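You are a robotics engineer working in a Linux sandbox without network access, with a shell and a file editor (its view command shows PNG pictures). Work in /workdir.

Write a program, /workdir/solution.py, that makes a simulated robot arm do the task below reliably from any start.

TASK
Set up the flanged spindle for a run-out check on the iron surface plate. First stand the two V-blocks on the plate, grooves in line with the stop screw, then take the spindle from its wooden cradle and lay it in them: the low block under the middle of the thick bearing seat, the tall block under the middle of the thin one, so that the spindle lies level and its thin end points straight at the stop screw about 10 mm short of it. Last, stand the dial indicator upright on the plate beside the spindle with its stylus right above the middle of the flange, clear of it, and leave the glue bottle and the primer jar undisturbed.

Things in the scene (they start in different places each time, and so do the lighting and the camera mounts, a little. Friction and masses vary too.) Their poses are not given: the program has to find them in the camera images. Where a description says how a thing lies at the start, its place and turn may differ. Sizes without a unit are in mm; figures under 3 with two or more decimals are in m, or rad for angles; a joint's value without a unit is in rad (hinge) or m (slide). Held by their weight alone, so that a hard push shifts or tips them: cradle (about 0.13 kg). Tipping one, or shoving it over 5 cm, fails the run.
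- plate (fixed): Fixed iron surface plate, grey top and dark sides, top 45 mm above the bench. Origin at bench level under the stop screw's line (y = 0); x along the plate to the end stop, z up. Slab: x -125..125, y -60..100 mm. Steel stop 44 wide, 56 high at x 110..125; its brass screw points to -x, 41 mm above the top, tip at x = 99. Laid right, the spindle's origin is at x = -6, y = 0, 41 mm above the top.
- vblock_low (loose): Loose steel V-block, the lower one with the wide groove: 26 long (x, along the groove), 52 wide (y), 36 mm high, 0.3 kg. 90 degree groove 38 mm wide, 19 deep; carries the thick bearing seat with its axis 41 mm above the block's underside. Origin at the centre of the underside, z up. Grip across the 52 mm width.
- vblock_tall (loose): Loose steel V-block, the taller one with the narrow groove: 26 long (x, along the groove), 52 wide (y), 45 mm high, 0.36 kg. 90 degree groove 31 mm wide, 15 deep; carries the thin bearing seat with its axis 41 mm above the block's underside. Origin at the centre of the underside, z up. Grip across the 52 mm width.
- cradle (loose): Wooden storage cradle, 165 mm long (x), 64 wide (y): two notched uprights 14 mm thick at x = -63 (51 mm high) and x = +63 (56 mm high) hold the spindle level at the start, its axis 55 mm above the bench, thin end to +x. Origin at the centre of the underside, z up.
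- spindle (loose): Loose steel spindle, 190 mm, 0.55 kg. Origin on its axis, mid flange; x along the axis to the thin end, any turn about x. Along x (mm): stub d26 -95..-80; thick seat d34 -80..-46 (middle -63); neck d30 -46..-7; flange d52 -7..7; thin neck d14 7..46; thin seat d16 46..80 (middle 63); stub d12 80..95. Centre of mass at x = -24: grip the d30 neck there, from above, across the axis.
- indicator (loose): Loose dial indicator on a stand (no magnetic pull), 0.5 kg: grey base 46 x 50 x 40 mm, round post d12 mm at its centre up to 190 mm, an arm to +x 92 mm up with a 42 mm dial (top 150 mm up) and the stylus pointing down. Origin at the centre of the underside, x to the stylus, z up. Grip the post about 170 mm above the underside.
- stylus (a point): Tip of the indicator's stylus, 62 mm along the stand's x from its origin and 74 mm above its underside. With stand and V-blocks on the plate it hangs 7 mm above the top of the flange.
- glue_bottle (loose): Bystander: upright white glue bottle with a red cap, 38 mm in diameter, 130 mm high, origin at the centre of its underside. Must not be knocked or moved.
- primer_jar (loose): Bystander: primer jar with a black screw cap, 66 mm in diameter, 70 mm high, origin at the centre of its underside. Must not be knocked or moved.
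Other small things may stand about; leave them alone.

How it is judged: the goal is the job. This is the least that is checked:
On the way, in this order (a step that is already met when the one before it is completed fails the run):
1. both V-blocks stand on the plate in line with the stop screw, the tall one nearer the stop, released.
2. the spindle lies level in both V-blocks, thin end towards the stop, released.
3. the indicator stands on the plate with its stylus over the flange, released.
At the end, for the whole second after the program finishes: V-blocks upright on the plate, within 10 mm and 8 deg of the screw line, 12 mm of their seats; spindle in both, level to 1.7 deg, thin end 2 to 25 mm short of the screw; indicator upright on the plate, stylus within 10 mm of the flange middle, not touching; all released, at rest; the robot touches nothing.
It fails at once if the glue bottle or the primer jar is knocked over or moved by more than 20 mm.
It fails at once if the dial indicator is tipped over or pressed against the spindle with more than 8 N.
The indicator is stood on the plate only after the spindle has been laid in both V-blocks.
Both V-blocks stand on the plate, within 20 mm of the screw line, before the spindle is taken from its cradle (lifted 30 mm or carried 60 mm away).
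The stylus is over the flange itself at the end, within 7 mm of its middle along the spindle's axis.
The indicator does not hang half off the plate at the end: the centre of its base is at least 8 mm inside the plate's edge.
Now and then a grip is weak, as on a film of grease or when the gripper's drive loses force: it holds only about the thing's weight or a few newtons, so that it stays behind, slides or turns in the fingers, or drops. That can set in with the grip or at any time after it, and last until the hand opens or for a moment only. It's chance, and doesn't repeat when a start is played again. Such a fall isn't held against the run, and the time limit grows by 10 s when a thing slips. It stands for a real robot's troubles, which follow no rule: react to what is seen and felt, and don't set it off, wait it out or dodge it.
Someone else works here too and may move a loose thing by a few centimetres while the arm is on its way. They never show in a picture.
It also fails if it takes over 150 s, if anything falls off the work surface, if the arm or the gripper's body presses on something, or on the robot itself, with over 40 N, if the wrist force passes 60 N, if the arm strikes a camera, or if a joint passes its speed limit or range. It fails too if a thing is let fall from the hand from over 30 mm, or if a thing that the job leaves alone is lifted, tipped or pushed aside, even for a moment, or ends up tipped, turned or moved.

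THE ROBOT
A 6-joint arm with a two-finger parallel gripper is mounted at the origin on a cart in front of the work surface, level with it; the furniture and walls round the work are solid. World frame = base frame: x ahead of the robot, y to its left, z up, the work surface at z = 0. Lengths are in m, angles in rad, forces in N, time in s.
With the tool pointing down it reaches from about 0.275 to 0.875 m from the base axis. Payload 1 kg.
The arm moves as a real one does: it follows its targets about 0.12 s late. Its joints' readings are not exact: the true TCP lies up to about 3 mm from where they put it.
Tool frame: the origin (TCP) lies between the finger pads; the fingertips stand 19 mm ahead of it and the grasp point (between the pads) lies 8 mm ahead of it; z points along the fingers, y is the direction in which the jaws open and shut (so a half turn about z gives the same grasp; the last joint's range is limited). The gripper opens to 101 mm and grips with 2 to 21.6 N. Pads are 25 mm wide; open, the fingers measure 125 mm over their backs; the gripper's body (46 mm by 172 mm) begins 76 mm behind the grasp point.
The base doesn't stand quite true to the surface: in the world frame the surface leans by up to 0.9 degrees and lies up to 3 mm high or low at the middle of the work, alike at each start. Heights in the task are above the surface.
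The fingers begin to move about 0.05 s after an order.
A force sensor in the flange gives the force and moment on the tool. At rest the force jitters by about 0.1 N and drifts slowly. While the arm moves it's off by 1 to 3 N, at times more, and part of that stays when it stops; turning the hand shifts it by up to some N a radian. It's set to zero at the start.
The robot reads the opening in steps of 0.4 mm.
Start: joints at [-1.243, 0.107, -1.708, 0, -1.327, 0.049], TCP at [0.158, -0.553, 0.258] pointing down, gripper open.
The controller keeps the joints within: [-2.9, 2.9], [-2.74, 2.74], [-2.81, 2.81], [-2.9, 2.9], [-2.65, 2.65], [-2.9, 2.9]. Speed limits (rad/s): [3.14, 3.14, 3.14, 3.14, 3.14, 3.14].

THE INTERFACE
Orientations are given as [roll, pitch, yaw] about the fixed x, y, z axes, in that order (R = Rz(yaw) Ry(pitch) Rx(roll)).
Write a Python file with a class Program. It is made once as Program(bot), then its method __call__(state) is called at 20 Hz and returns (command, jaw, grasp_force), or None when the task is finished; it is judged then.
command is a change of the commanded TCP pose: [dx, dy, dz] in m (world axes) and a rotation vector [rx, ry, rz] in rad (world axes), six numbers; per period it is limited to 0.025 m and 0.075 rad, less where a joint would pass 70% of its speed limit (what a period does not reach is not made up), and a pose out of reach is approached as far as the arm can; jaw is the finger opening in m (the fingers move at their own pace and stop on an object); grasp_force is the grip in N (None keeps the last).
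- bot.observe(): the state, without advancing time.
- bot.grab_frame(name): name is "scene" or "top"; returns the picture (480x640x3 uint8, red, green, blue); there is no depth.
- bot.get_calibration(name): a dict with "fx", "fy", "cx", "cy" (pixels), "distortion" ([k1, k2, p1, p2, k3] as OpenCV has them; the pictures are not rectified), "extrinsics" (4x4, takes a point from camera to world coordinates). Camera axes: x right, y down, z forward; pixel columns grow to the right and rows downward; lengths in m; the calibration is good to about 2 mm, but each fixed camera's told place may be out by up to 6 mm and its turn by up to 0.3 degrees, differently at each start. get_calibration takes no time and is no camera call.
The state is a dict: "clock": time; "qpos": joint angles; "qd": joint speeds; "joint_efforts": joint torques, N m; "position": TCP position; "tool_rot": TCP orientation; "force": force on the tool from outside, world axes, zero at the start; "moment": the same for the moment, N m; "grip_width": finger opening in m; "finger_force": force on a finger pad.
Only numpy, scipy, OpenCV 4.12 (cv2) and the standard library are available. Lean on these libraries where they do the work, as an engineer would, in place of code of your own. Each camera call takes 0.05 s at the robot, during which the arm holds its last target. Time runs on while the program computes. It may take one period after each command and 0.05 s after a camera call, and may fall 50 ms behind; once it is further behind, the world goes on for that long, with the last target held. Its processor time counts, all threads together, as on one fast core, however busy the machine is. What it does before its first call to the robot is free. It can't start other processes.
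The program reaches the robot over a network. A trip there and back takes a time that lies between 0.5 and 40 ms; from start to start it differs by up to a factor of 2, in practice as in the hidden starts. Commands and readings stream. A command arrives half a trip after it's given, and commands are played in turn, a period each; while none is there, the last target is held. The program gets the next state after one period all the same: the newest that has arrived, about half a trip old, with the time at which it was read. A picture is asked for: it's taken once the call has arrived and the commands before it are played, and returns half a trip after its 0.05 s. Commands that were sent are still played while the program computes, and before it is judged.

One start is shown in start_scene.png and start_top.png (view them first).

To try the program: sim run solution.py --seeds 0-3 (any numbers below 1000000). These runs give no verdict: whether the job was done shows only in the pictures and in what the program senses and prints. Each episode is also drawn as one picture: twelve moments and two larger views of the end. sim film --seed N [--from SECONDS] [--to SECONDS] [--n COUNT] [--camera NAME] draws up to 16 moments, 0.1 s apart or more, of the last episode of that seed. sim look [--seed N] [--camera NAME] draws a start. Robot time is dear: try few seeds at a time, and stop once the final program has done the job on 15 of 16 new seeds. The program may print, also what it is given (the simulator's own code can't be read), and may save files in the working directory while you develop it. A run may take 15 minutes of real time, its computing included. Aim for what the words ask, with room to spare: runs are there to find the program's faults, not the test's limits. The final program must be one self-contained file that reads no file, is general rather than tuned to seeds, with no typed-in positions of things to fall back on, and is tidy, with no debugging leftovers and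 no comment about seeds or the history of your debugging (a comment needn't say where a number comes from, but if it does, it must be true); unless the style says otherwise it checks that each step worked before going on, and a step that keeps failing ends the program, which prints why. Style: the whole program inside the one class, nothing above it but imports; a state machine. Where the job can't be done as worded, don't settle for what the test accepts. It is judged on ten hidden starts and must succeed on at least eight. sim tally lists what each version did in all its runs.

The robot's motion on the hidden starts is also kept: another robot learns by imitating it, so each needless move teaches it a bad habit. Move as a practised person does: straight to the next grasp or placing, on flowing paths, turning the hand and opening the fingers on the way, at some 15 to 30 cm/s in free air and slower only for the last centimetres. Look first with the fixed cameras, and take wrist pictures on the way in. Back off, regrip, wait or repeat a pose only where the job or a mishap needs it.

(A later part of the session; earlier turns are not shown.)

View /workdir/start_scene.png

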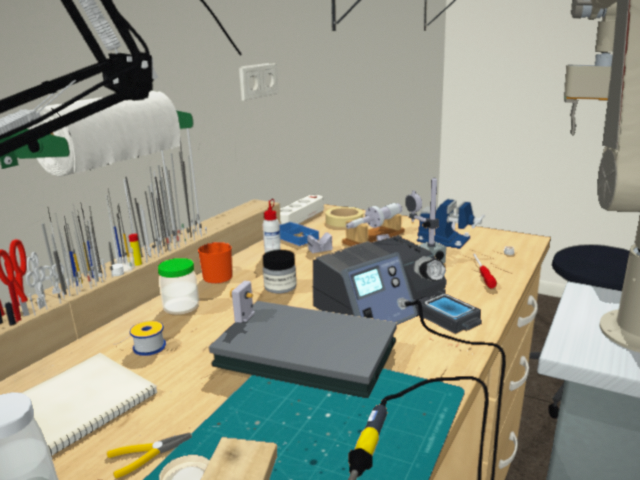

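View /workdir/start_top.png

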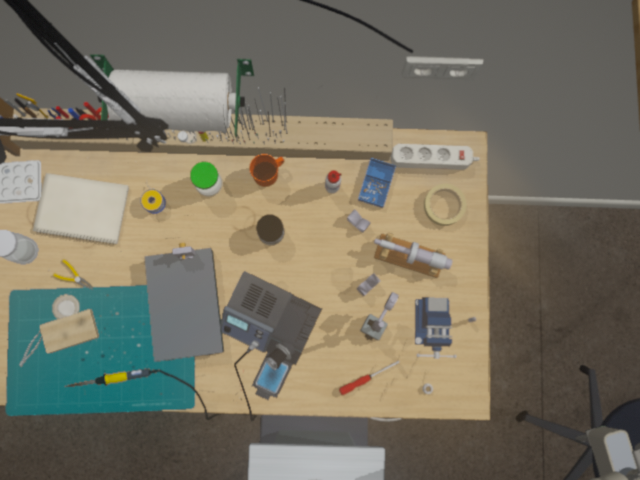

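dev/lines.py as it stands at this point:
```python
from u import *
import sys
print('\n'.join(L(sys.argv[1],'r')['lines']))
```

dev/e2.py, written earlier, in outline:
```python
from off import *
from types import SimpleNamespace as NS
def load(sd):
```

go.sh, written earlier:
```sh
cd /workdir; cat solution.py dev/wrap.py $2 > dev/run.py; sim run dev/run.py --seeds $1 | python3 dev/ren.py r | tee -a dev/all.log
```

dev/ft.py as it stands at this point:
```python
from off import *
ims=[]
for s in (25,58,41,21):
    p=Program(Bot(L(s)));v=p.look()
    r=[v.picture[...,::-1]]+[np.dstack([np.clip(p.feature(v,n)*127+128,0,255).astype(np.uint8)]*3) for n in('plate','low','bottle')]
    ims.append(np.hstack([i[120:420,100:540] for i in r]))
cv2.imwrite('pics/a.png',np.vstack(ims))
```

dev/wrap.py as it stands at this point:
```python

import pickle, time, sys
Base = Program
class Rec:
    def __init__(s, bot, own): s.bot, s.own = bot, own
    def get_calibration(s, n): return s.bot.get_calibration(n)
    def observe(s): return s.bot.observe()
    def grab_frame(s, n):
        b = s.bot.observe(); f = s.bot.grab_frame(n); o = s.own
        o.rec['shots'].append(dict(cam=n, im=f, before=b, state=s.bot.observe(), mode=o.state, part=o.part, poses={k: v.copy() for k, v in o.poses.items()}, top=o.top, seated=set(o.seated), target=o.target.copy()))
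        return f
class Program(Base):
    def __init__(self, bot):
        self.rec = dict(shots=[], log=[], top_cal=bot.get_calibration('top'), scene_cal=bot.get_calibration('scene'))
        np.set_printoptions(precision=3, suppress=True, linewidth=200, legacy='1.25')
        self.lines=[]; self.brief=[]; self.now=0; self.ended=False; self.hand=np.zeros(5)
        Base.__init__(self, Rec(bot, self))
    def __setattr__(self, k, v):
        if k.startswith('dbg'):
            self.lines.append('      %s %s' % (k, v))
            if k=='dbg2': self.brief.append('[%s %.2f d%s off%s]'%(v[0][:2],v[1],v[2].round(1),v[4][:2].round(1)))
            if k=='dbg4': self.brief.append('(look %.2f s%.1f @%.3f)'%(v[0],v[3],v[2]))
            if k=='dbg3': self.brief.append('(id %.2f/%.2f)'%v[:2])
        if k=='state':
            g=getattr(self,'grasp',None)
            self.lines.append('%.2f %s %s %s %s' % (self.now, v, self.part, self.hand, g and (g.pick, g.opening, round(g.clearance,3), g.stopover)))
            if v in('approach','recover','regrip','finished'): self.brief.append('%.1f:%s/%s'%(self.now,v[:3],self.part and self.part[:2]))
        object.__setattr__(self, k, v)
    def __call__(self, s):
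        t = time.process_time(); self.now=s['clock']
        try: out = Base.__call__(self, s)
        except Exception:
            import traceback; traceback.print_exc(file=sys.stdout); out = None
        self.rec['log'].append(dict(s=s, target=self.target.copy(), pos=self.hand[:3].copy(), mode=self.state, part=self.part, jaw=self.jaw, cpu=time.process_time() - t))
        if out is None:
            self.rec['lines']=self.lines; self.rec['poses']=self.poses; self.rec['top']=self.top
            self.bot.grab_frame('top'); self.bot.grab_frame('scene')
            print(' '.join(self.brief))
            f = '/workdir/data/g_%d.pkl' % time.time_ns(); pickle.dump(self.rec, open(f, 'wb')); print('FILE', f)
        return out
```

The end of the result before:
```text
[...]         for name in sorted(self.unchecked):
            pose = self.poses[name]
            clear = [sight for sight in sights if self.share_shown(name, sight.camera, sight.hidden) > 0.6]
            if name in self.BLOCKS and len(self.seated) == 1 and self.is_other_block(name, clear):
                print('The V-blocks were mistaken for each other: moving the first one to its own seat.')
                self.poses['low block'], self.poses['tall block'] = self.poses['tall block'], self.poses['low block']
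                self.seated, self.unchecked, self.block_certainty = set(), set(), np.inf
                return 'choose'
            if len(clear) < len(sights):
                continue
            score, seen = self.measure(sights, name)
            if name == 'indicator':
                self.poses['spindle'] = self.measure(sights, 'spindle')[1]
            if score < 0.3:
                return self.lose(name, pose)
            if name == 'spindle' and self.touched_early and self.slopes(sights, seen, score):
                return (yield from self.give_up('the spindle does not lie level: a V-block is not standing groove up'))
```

```bash
cd /workdir && sim run solution.py --seeds 100-103 | tee -a dev/final.log
```

```text
seed 100: ran (38.6 s, 0.29 s of it while the program computed)
  peaks (forces smoothed over 0.04 s; joint_speed as a share of its limit): {'wrist_N': 7.77, 'joint_speed': 0.34}
  printed:
    The tall block is not where it should be: looking for it.
    The tall block is not where it should be: looking for it.
    The tall block is seen 0.1 mm along and 0.2 mm across the plate from its place.
    The low block is seen 1.7 mm along and 0.8 mm across the plate from its place.
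    The spindle is seen 1.2 mm along and 2.7 mm across the plate from its place.
    The indicator is seen 3.0 mm along and 0.5 mm across the plate from its place.
    The set-up is complete.
seed 101: ran (31.48 s, 0.28 s of it while the program computed)
  peaks (forces smoothed over 0.04 s; joint_speed as a share of its limit): {'wrist_N': 8.11, 'joint_speed': 0.29}
  printed:
    The tall block is seen 0.3 mm along and 1.4 mm across the plate from its place.
    The low block is seen 0.6 mm along and 0.8 mm across the plate from its place.
    The spindle is seen 2.7 mm along and 2.4 mm across the plate from its place.
    The indicator is seen 0.7 mm along and 3.2 mm across the plate from its place.
    The set-up is complete.
seed 102: ran (32.53 s, 0.28 s of it while the program computed)
  peaks (forces smoothed over 0.04 s; joint_speed as a share of its limit): {'wrist_N': 6.66, 'joint_speed': 0.32}; upsets: ['vblock_low was moved 26 mm at 2.5 s']
  printed:
    The tall block is seen 0.7 mm along and 4.5 mm across the plate from its place.
    The low block is seen 0.1 mm along and 2.7 mm across the plate from its place.
    The spindle is seen 0.7 mm along and 3.5 mm across the plate from its place.
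    The indicator is seen 1.8 mm along and 1.7 mm across the plate from its place.
    The set-up is complete.
seed 103: ran (31.26 s, 0.3 s of it while the program computed)
  peaks (forces smoothed over 0.04 s; joint_speed as a share of its limit): {'wrist_N': 7.26, 'joint_speed': 0.32}; upsets: ['vblock_low was moved 18 mm at 2.7 s']
  printed:
    The tall block is seen 3.5 mm along and 4.3 mm across the plate from its place.
    The low block is seen 2.6 mm along and 2.4 mm across the plate from its place.
    The spindle is seen 2.6 mm along and 2.2 mm across the plate from its place.
    The indicator is seen 1.5 mm along and 0.5 mm across the plate from its place.
    The set-up is complete.
seed 100 drawn, picture: /workdir/pics/film_110_100.png
seed 101 drawn, picture: /workdir/pics/film_110_101.png
seed 102 drawn, picture: /workdir/pics/film_110_102.png
seed 103 drawn, picture: /workdir/pics/film_110_103.png
4 run
```

View /workdir/pics/film_110_100.png

```bash
cd /workdir && sim film --seed 100 --from 3.5 --to 12.5 --n 16 --camera top
```

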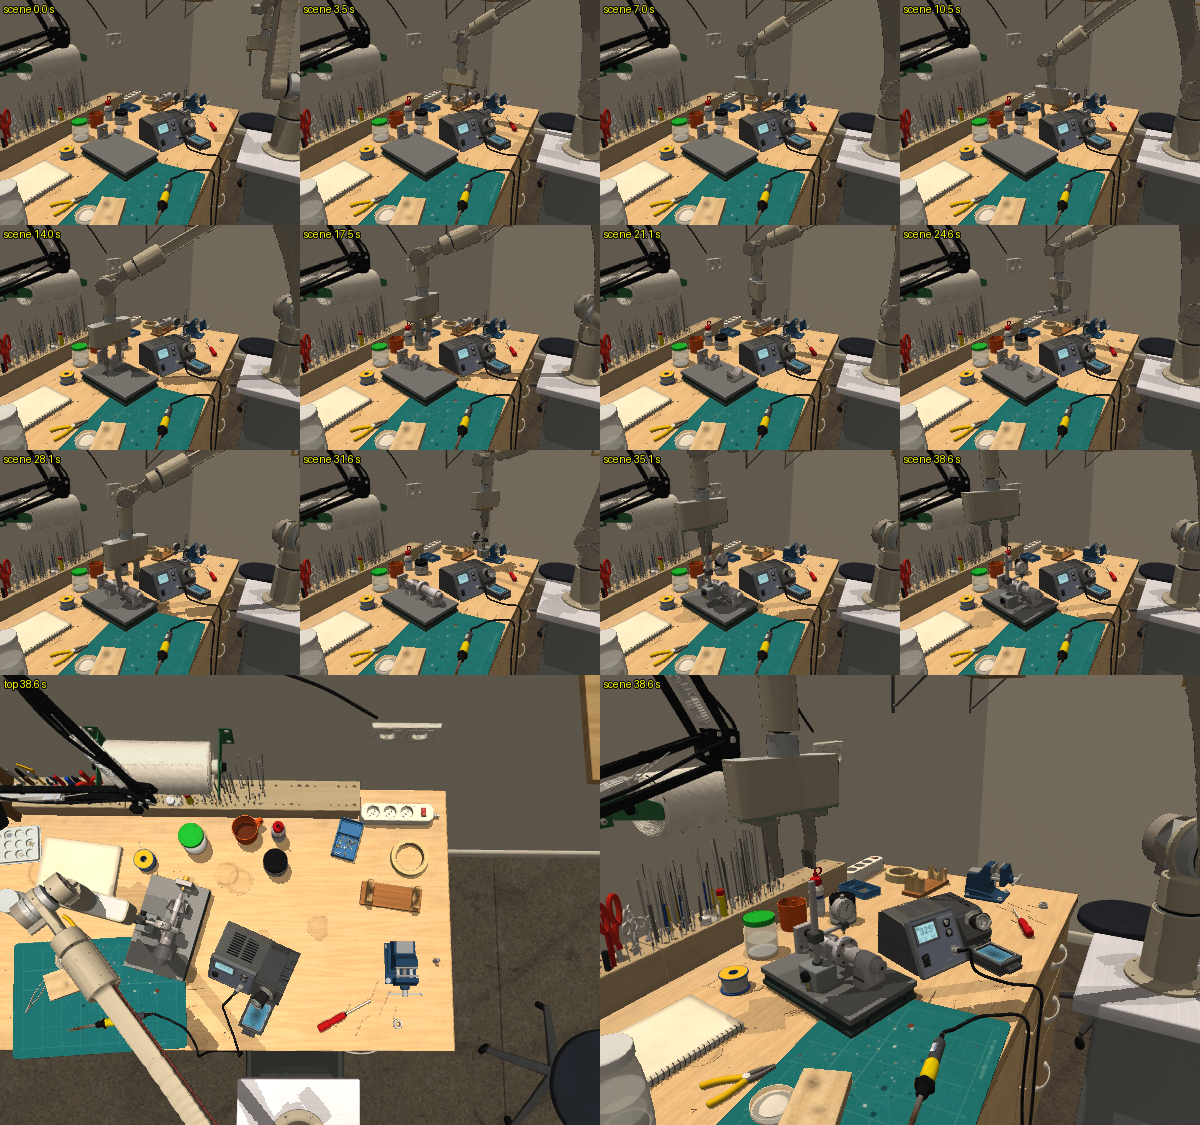

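```text
picture: /workdir/pics/part_0_100.png
```

View /workdir/pics/part_0_100.png

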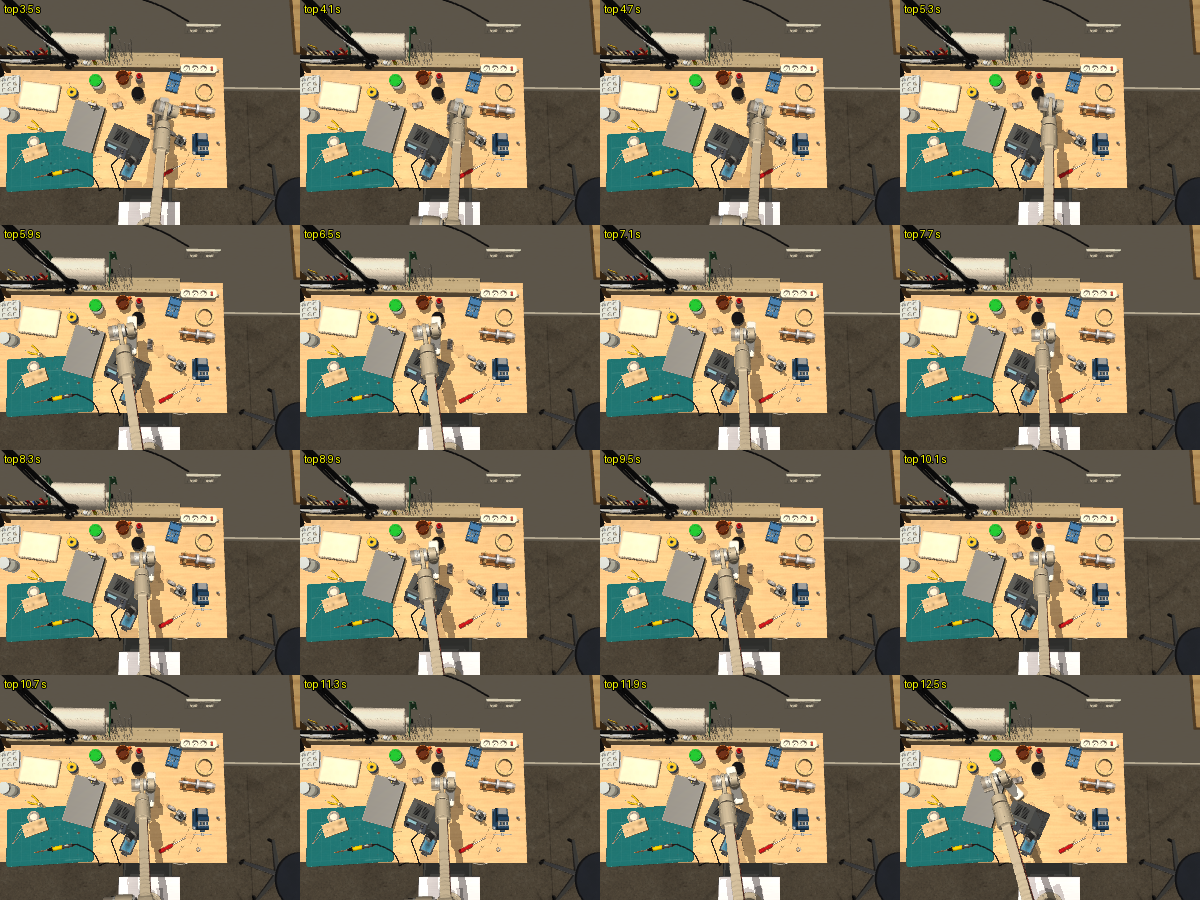

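```bash
cd /workdir && python3 dev/lines.py 8 | cut -c1-190 | head -30; python3 - <<'E'
import pickle,numpy as np
np.set_printoptions(precision=1,suppress=True,linewidth=200)
L=pickle.load(open('/workdir/data/r8.pkl','rb'))['log']
for i,l in enumerate(L[:-1]):
    if l['mode']!='recover' and L[i+1]['mode']=='recover':
        for m in L[i-16:i+2]: s=m['s'];print('%.2f'%s['clock'],m['mode'],m['pos']*1e3,'w %.1f ff %.1f'%(s['grip_width']*1e3,s['finger_force']),np.array(s['force']))
        print()
E
sim film --seed 100 --from 7.1 --to 8.6 --n 16 --camera scene
```

```text
0.00 survey None [0. 0. 0. 0. 0.] None
0.00 choose None [ 0.158 -0.551  0.245 -1.293  0.003] None
0.00 approach tall [ 0.158 -0.551  0.245 -1.293  0.003] (array([ 0.603, -0.005,  0.028, -0.137, -0.   ]), 0.08199999999999999, 0.032, False)
      dbg (0.4076923727989197, array([-2.174, -2.83 ]), 0.3482037427443872)
      dbg4 (0.5652978420257568, array([0.067, 2.425, 0.   , 0.   , 0.   ]), 0.24253001581762)
3.26 descend tall [ 0.539 -0.081  0.198 -0.301 -0.001] (array([ 0.605, -0.002,  0.028, -0.137, -0.   ]), 0.08199999999999999, 0.032, False)
4.36 close tall [ 0.606 -0.002  0.03  -0.137 -0.001] (array([ 0.605, -0.002,  0.028, -0.137, -0.   ]), 0.08199999999999999, 0.032, False)
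      dbg (0.42235246300697327, array([0.834, 1.176]), 0.28440538480581673)
4.67 carry tall [ 0.606 -0.003  0.028 -0.137 -0.001] (array([ 0.606, -0.003,  0.028, -0.137, -0.   ]), 0.08199999999999999, 0.032, False)
5.22 recover tall [ 0.602  0.012  0.061 -0.128  0.004] (array([ 0.606, -0.003,  0.028, -0.137, -0.   ]), 0.08199999999999999, 0.032, False)
      dbg (0.3722169101238251, array([0.666, 1.01 ]), 0.6854651485685967)
      dbg5 [[(0.6838297843933105, array([0.602, 0.01 , 0.   , 6.11 , 0.   ])), (0.5235475301742554, array([0.584, 0.01 , 0.013, 0.   , 1.571])), (0.6875128746032715, array([0.602, 0.009, 0. 
      dbg4 (0.6801289319992065, array([0., 0., 0., 0., 0.]), 0.17036891405310006)
6.17 choose tall [ 0.686  0.098  0.119 -0.109  0.001] (array([ 0.606, -0.003,  0.028, -0.137, -0.   ]), 0.08199999999999999, 0.032, False)
6.17 approach tall [ 0.686  0.098  0.119 -0.109  0.001] (array([ 0.602,  0.01 ,  0.028, -0.119, -0.   ]), 0.08199999999999999, 0.034, False)
      dbg (0.3879702091217041, array([1.387, 1.337]), 0.5155328737073022)
      dbg4 (0.6703017950057983, array([0., 0., 0., 0., 0.]), 0.13818916242116944)
7.04 descend tall [ 0.643  0.052  0.105 -0.117  0.004] (array([ 0.602,  0.01 ,  0.028, -0.119, -0.   ]), 0.08199999999999999, 0.034, False)
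7.74 close tall [ 0.602  0.01   0.03  -0.119 -0.001] (array([ 0.602,  0.01 ,  0.028, -0.119, -0.   ]), 0.08199999999999999, 0.034, False)
      dbg (0.42430853843688965, array([-0.255, -0.194]), 0.06670416850275641)
8.06 carry tall [ 0.602  0.01   0.028 -0.117 -0.001] (array([ 0.602,  0.01 ,  0.028, -0.119, -0.   ]), 0.08199999999999999, 0.034, False)
8.61 recover tall [ 0.598  0.024  0.061 -0.11   0.003] (array([ 0.602,  0.01 ,  0.028, -0.119, -0.   ]), 0.08199999999999999, 0.034, False)
      dbg (0.3812653720378876, array([0.261, 0.487]), 0.2084106898020072)
      dbg5 [[(0.6732614040374756, array([0.601, 0.022, 0.   , 2.99 , 0.   ])), (0.5149701833724976, array([0.584, 0.025, 0.013, 6.11 , 1.571])), (0.6706311106681824, array([0.599, 0.022, 0. 
      dbg4 (0.6703915596008301, array([ 0., -0.,  0.,  0.,  0.]), 0.1702241282964937)
9.56 choose tall [ 0.683  0.11   0.119 -0.092  0.   ] (array([ 0.602,  0.01 ,  0.028, -0.119, -0.   ]), 0.08199999999999999, 0.034, False)
9.56 approach tall [ 0.683  0.11   0.119 -0.092  0.   ] (array([ 0.6  ,  0.022,  0.028, -0.128, -0.   ]), 0.08199999999999999, 0.04, False)
      dbg (0.38512617349624634, array([1.307, 1.29 ]), 0.4843667707819723)
      dbg4 (0.6618803143501282, array([0., 0., 0., 0., 0.]), 0.1366902617385727)
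10.42 descend tall [ 0.64   0.064  0.102 -0.113  0.005] (array([ 0.6  ,  0.022,  0.028, -0.128, -0.   ]), 0.08199999999999999, 0.04, False)
4.31 descend [606.   -2.1  31.9] w 82.1 ff 0.0 [5.4 0.1 0.3]
4.36 close [605.8  -2.1  29.7] w 82.1 ff 0.0 [ 5.   0.  -0.4]
4.41 close [605.4  -2.2  28.3] w 82.1 ff 0.0 [4.9 0.2 0.1]
4.46 close [605.3  -2.2  28. ] w 79.9 ff 0.0 [4.8 0.1 0.2]
4.58 close [606.3  -2.1  28.6] w 65.5 ff 0.0 [4.7 0.4 0.2]
4.62 close [606.   -2.1  28.4] w 58.5 ff 0.0 [4.8 0.  0.1]
4.67 carry [605.9  -2.6  28.2] w 51.9 ff 21.9 [5.  1.  0.5]
4.72 carry [605.8  -2.4  28.2] w 51.9 ff 21.6 [ 4.6 -0.9 -0.3]
4.78 carry [605.8  -1.9  28.2] w 51.9 ff 21.6 [ 5.   0.4 -0.1]
4.83 carry [605.8  -1.9  28.2] w 51.9 ff 21.6 [ 5.8 -0.  -1.5]
4.88 carry [604.6  -1.5  28.4] w 51.9 ff 21.6 [ 5.9  0.  -2.2]
4.92 carry [602.8  -0.9  29.5] w 51.9 ff 21.6 [ 4.8  0.4 -2.6]
4.97 carry [602.2  -0.3  31.7] w 51.9 ff 21.6 [ 4.3 -0.3 -3. ]
5.03 carry [602.4   0.5  35.3] w 51.9 ff 21.6 [ 5.1 -1.  -2.9]
5.08 carry [602.1   1.8  39.9] w 51.9 ff 21.6 [ 4.4 -0.6 -3.4]
5.12 carry [601.9   3.9  45.4] w 51.9 ff 21.6 [ 4.6 -0.7 -3.2]
5.17 carry [601.6   7.1  52.2] w 51.5 ff 21.5 [ 4.5 -1.9 -3.2]
5.22 recover [601.7  12.3  61.1] w 39.0 ff 0.0 [ 5.2 -0.6 -1.2]

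7.69 descend [602.5  10.3  32.2] w 82.1 ff 0.0 [ 4.7 -0.3 -0.1]
7.74 close [602.2  10.4  29.7] w 82.1 ff 0.0 [5.3 0.3 0.3]
7.79 close [601.8  10.3  28.2] w 82.1 ff 0.0 [ 4.9  0.4 -0.1]
7.84 close [601.8  10.3  27.9] w 79.9 ff 0.0 [4.5 0.2 0.1]
7.96 close [602.7  10.4  28.5] w 65.5 ff 0.0 [4.8 0.2 0. ]
8.01 close [602.4  10.4  28.2] w 58.5 ff 0.0 [5.1 0.1 0.2]
8.06 carry [602.2  10.   28. ] w 51.9 ff 21.6 [ 4.9 -0.5  1.5]
8.11 carry [602.2  10.1  28. ] w 51.9 ff 21.6 [ 4.8 -0.2  0. ]
8.16 carry [602.2  10.2  28. ] w 51.9 ff 21.6 [ 5.3 -0.7 -0.5]
8.21 carry [602.1  10.2  28. ] w 51.9 ff 21.6 [ 5.6 -0.8 -1.8]
8.26 carry [600.7  10.5  28.1] w 51.9 ff 21.6 [ 5.6  0.2 -2.3]
8.31 carry [599.1  11.   29.4] w 51.9 ff 12.1 [ 4.7 -0.2 -1.9]
8.36 carry [599.3  11.4  32.5] w 51.9 ff 11.3 [ 4.9 -0.1 -2.2]
8.41 carry [599.8  12.2  36.5] w 51.9 ff 11.3 [ 5.4 -1.  -2.2]
8.46 carry [599.4  13.7  40.9] w 51.9 ff 11.2 [ 5.3 -0.4 -2.4]
8.51 carry [599.   15.9  46.2] w 51.9 ff 11.2 [ 4.7 -0.8 -2.3]
8.56 carry [598.5  19.   52.8] w 51.5 ff 11.2 [ 4.2 -1.3 -2.5]
8.61 recover [598.4  24.5  61.3] w 38.3 ff 0.0 [ 5.4 -0.4 -0.3]

picture: /workdir/pics/part_1_100.png
```

View /workdir/pics/part_1_100.png

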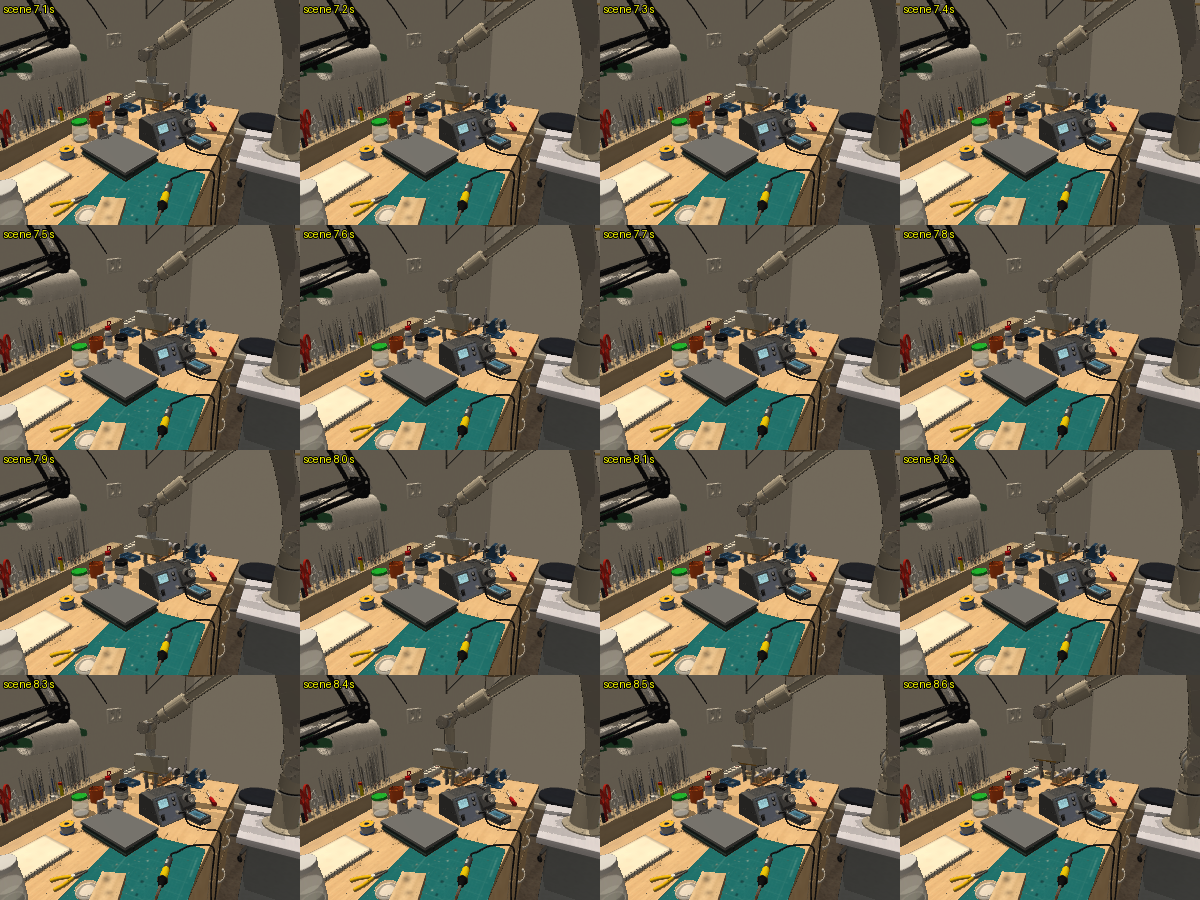

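```bash
cd /workdir && sim run solution.py --seeds 104-109 | tee -a dev/final.log
```

```text
seed 104: ran (33.41 s, 0.35 s of it while the program computed)
  peaks (forces smoothed over 0.04 s; joint_speed as a share of its limit): {'wrist_N': 6.66, 'joint_speed': 0.31}
  printed:
    The tall block is seen 3.2 mm along and 1.9 mm across the plate from its place.
    The low block is seen 1.3 mm along and 2.7 mm across the plate from its place.
    The spindle is seen 0.5 mm along and 0.9 mm across the plate from its place.
    The indicator is seen 1.3 mm along and 1.0 mm across the plate from its place.
    The set-up is complete.
seed 105: ran (36.69 s, 0.31 s of it while the program computed)
  peaks (forces smoothed over 0.04 s; joint_speed as a share of its limit): {'wrist_N': 7.73, 'joint_speed': 0.51}; upsets: ['vblock_low was moved 29 mm at 10.5 s']
  printed:
    The grip on the tall block has lost force: gripping afresh.
    The tall block is seen 1.5 mm along and 4.0 mm across the plate from its place.
    The low block is seen 0.4 mm along and 0.9 mm across the plate from its place.
    The spindle is seen 3.1 mm along and 1.2 mm across the plate from its place.
    The indicator is seen 1.8 mm along and 0.4 mm across the plate from its place.
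    The set-up is complete.
seed 106: ran (33.38 s, 0.34 s of it while the program computed)
  peaks (forces smoothed over 0.04 s; joint_speed as a share of its limit): {'wrist_N': 8.78, 'joint_speed': 0.35}
  printed:
    The tall block is not where it should be: looking for it.
    The tall block is seen 0.5 mm along and 3.6 mm across the plate from its place.
    The low block is seen 0.1 mm along and 0.4 mm across the plate from its place.
    The spindle is seen 0.7 mm along and 1.7 mm across the plate from its place.
    The indicator is seen 0.7 mm along and 0.2 mm across the plate from its place.
    The set-up is complete.
seed 107: ran (32.74 s, 0.31 s of it while the program computed)
  peaks (forces smoothed over 0.04 s; joint_speed as a share of its limit): {'wrist_N': 6.48, 'joint_speed': 0.4}
  printed:
    The tall block is seen 1.0 mm along and 0.2 mm across the plate from its place.
    The low block is seen 1.8 mm along and 2.3 mm across the plate from its place.
    The spindle is seen 1.8 mm along and 2.1 mm across the plate from its place.
    The indicator is seen 0.1 mm along and 0.2 mm across the plate from its place.
    The set-up is complete.
seed 108: ran (35.47 s, 0.32 s of it while the program computed)
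  peaks (forces smoothed over 0.04 s; joint_speed as a share of its limit): {'wrist_N': 6.58, 'joint_speed': 0.41}; upsets: ['vblock_low was moved 27 mm at 2.5 s']
  printed:
    The tall block is seen 0.1 mm along and 1.6 mm across the plate from its place.
    The low block is seen 0.2 mm along and 0.5 mm across the plate from its place.
    The spindle is seen 2.4 mm along and 0.8 mm across the plate from its place.
    The indicator is seen 3.0 mm along and 0.5 mm across the plate from its place.
    The set-up is complete.
seed 109: ran (33.35 s, 0.33 s of it while the program computed)
  peaks (forces smoothed over 0.04 s; joint_speed as a share of its limit): {'wrist_N': 6.56, 'joint_speed': 0.35}
  printed:
    The tall block is seen 0.8 mm along and 2.4 mm across the plate from its place.
    The low block is seen 1.3 mm along and 0.9 mm across the plate from its place.
    The spindle is seen 1.3 mm along and 2.2 mm across the plate from its place.
    The indicator is seen 2.2 mm along and 1.1 mm across the plate from its place.
    The set-up is complete.
seed 104 drawn, picture: /workdir/pics/film_116_104.png
seed 105 drawn, picture: /workdir/pics/film_116_105.png
seed 106 drawn, picture: /workdir/pics/film_116_106.png
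seed 107 drawn, picture: /workdir/pics/film_116_107.png
seed 108 drawn, picture: /workdir/pics/film_116_108.png
seed 109 drawn, picture: /workdir/pics/film_116_109.png
6 run
```

```bash
cd /workdir && sim film --seed 106 --from 2.5 --to 8.5 --n 16 --camera top; sim run solution.py --seeds 110-115 | tee -a dev/final.log
```

```text
picture: /workdir/pics/part_2_106.png
seed 110: ran (40.78 s, 0.28 s of it while the program computed)
  peaks (forces smoothed over 0.04 s; joint_speed as a share of its limit): {'wrist_N': 5.03, 'joint_speed': 0.38}
  printed:
    The V-blocks were mistaken for each other: moving the first one to its own seat.
    The low block is seen 2.1 mm along and 13.6 mm across the plate from its place.
    The low block is seen 5.4 mm along and 11.9 mm across the plate from its place.
    The low block is seen 3.0 mm along and 12.2 mm across the plate from its place.
    The low block is seen 0.0 mm along and 13.5 mm across the plate from its place.
    Stopped in state "choose": the low block is not in place after 5 tries.
seed 111: ran (37.04 s, 0.28 s of it while the program computed)
  peaks (forces smoothed over 0.04 s; joint_speed as a share of its limit): {'wrist_N': 6.41, 'joint_speed': 0.41}
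  printed:
    The tall block is seen 1.1 mm along and 0.7 mm across the plate from its place.
    The low block is seen 1.1 mm along and 0.5 mm across the plate from its place.
    The spindle is seen 0.5 mm along and 1.4 mm across the plate from its place.
    The indicator is not where it should be: looking for it.
    The indicator is seen 1.1 mm along and 0.5 mm across the plate from its place.
    The set-up is complete.
seed 112: ran (34.59 s, 0.33 s of it while the program computed)
  peaks (forces smoothed over 0.04 s; joint_speed as a share of its limit): {'wrist_N': 5.25, 'joint_speed': 0.53}
  printed:
    The tall block is seen 0.7 mm along and 11.0 mm across the plate from its place.
    The grip on the tall block has lost force: gripping afresh.
    The tall block is seen 3.7 mm along and 11.0 mm across the plate from its place.
    The tall block is seen 5.4 mm along and 10.0 mm across the plate from its place.
    The tall block is seen 3.1 mm along and 15.1 mm across the plate from its place.
    Stopped in state "choose": the tall block is not in place after 5 tries.
seed 113: ran (31.47 s, 0.32 s of it while the program computed)
  peaks (forces smoothed over 0.04 s; joint_speed as a share of its limit): {'wrist_N': 6.99, 'joint_speed': 0.39}
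  printed:
    The tall block is seen 0.9 mm along and 0.1 mm across the plate from its place.
    The low block is seen 1.5 mm along and 1.1 mm across the plate from its place.
    The spindle is seen 1.7 mm along and 2.7 mm across the plate from its place.
    The indicator is seen 1.8 mm along and 1.0 mm across the plate from its place.
    The set-up is complete.
seed 114: ran (35.96 s, 0.3 s of it while the program computed)
  peaks (forces smoothed over 0.04 s; joint_speed as a share of its limit): {'wrist_N': 6.44, 'joint_speed': 0.33}
  printed:
    The tall block is seen 2.2 mm along and 2.6 mm across the plate from its place.
    The low block is not where it should be: looking for it.
    The low block is seen 2.9 mm along and 2.5 mm across the plate from its place.
    The spindle is seen 1.1 mm along and 1.0 mm across the plate from its place.
    The indicator is seen 2.6 mm along and 1.8 mm across the plate from its place.
    The set-up is complete.
seed 115: ran (31.96 s, 0.3 s of it while the program computed)
  peaks (forces smoothed over 0.04 s; joint_speed as a share of its limit): {'wrist_N': 7.82, 'joint_speed': 0.42}
  printed:
    The tall block is seen 0.2 mm along and 1.7 mm across the plate from its place.
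    The low block is seen 0.6 mm along and 0.6 mm across the plate from its place.
    The spindle is seen 2.1 mm along and 1.0 mm across the plate from its place.
    The indicator is seen 1.3 mm along and 0.6 mm across the plate from its place.
    The set-up is complete.
seed 110 drawn, picture: /workdir/pics/film_122_110.png
seed 111 drawn, picture: /workdir/pics/film_122_111.png
seed 112 drawn, picture: /workdir/pics/film_122_112.png
seed 113 drawn, picture: /workdir/pics/film_122_113.png
seed 114 drawn, picture: /workdir/pics/film_122_114.png
seed 115 drawn, picture: /workdir/pics/film_122_115.png
6 run
```

```bash
cd /workdir && python3 - <<'E'
import cv2,numpy as np
ims=[cv2.imread('pics/film_122_%d.png'%s)[675:] for s in (110,112)]
cv2.imwrite('pics/a.png',np.vstack(ims))
E
sed -i 's/round(g.clearance,3), //' dev/wrap.py
cat > dev/x5.py <<'E'
    def check_placed(self, view):
        r = yield from Base.check_placed(self, view)
        return 'finished' if r else r
E
bash dev/go.sh 110,112 dev/x5.py
```

View /workdir/pics/a.png

```text
seed 110: ran (12.38 s, 0.32 s of it while the program computed)
  peaks (forces smoothed over 0.04 s; joint_speed as a share of its limit): {'wrist_N': 4.75, 'joint_speed': 0.38}
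  printed:
    The V-blocks were mistaken for each other: moving the first one to its own seat.
    0.0:app/ta 8.3:app/lo 10.8:fin/lo
seed 112: ran (14.47 s, 0.33 s of it while the program computed)
  peaks (forces smoothed over 0.04 s; joint_speed as a share of its limit): {'wrist_N': 4.49, 'joint_speed': 0.53}
  printed:
    The tall block is seen 0.2 mm along and 10.8 mm across the plate from its place.
    0.0:app/ta 10.5:app/lo 12.9:fin/lo
seed 110 drawn, picture: /workdir/pics/film_124_110.png
seed 112 drawn, picture: /workdir/pics/film_124_112.png
2 run
```

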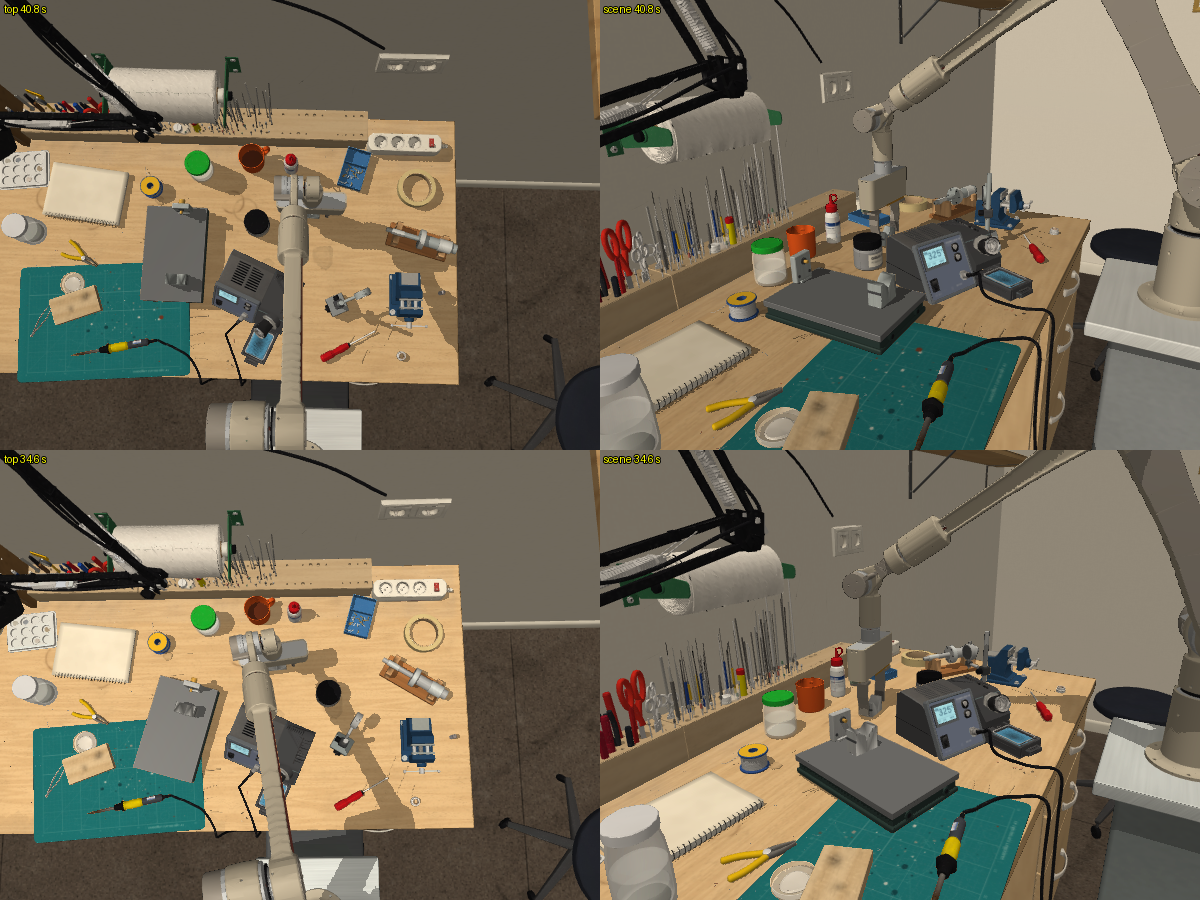

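```bash
cd /workdir/dev && cat > e15.py <<'E'
from e2 import *
import cv2
rows=[]
for sd in sys.argv[1:]:
    d,p,sh,view=load(sd);print(sd,'certainty',p.block_certainty,'tie',p.plate_pixel-p.project(p.plate_middle(),p.scene))
    i=[k for k,s in enumerate(sh[:-2]) if s['mode']=='close' and s['cam']=='top' and sh[k+1]['cam']=='scene'][0]
    s=sh[i];p.top=s['top'];p.poses=s['poses'];v=view(i);S=p.sights(v);n='tall block';pose=p.poses[n]
    for nm,SS in(('top',S[:1]),('scene',S[1:]),('both',S)):
        sc,q=p.measure(SS,n);print('  ',nm,round(sc,2),p.local(q[:3],pose)[:2]*1e3,'near',[round(p.match_edges(SS,p.shapes[k],pose,.003,pose[3:4])[0],2) for k in p.BLOCKS])
    row=[]
    for cam,im,R,k in((p.top,v.picture,60,5),(p.scene,v.scene,100,3),(p.scene,v.scene,30,10)):
        c=p.project(pose[:3] if R!=100 else p.plate_middle(),cam).astype(int);o=cv2.resize(im[c[1]-R:c[1]+R,c[0]-R:c[0]+R],None,fx=k,fy=k,interpolation=cv2.INTER_CUBIC)
        for shape,P,col in((p.shapes[n],pose,(255,0,0)),(p.shapes['plate'][:2],p.poses['plate'],(255,255,0)),(p.shapes[n],q,(0,255,0))):
            pts,_=p.outline(shape,P,cam)
            for u in (p.project(p.placed(pts,P),cam)-c+R+.5)*k: cv2.circle(o,tuple(u.astype(int)),1,col,-1)
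        row.append(o)
    rows.append(np.hstack(row))
cv2.imwrite('/workdir/pics/a.png',np.vstack(rows)[...,::-1])
E
python3 e15.py 110 112
```

View /workdir/pics/a.png

```text
110 certainty 0.07867038 tie [-10.669   4.327]
   top 0.58 [ 2.235 -6.958] near [np.float32(0.51), np.float32(0.44)]
   scene 0.93 [ 2.53  14.051] near [np.float32(0.12), np.float32(0.2)]
   both 0.57 [7.537 8.547] near [np.float32(0.29), np.float32(0.26)]
112 certainty 0.46287072 tie [17.029  4.474]
   top 0.65 [ 1.198 -6.932] near [np.float32(0.37), np.float32(0.36)]
   scene 0.32 [11.354  0.972] near [np.float32(0.12), np.float32(0.09)]
   both 0.37 [1.988 8.543] near [np.float32(0.24), np.float32(0.22)]
```

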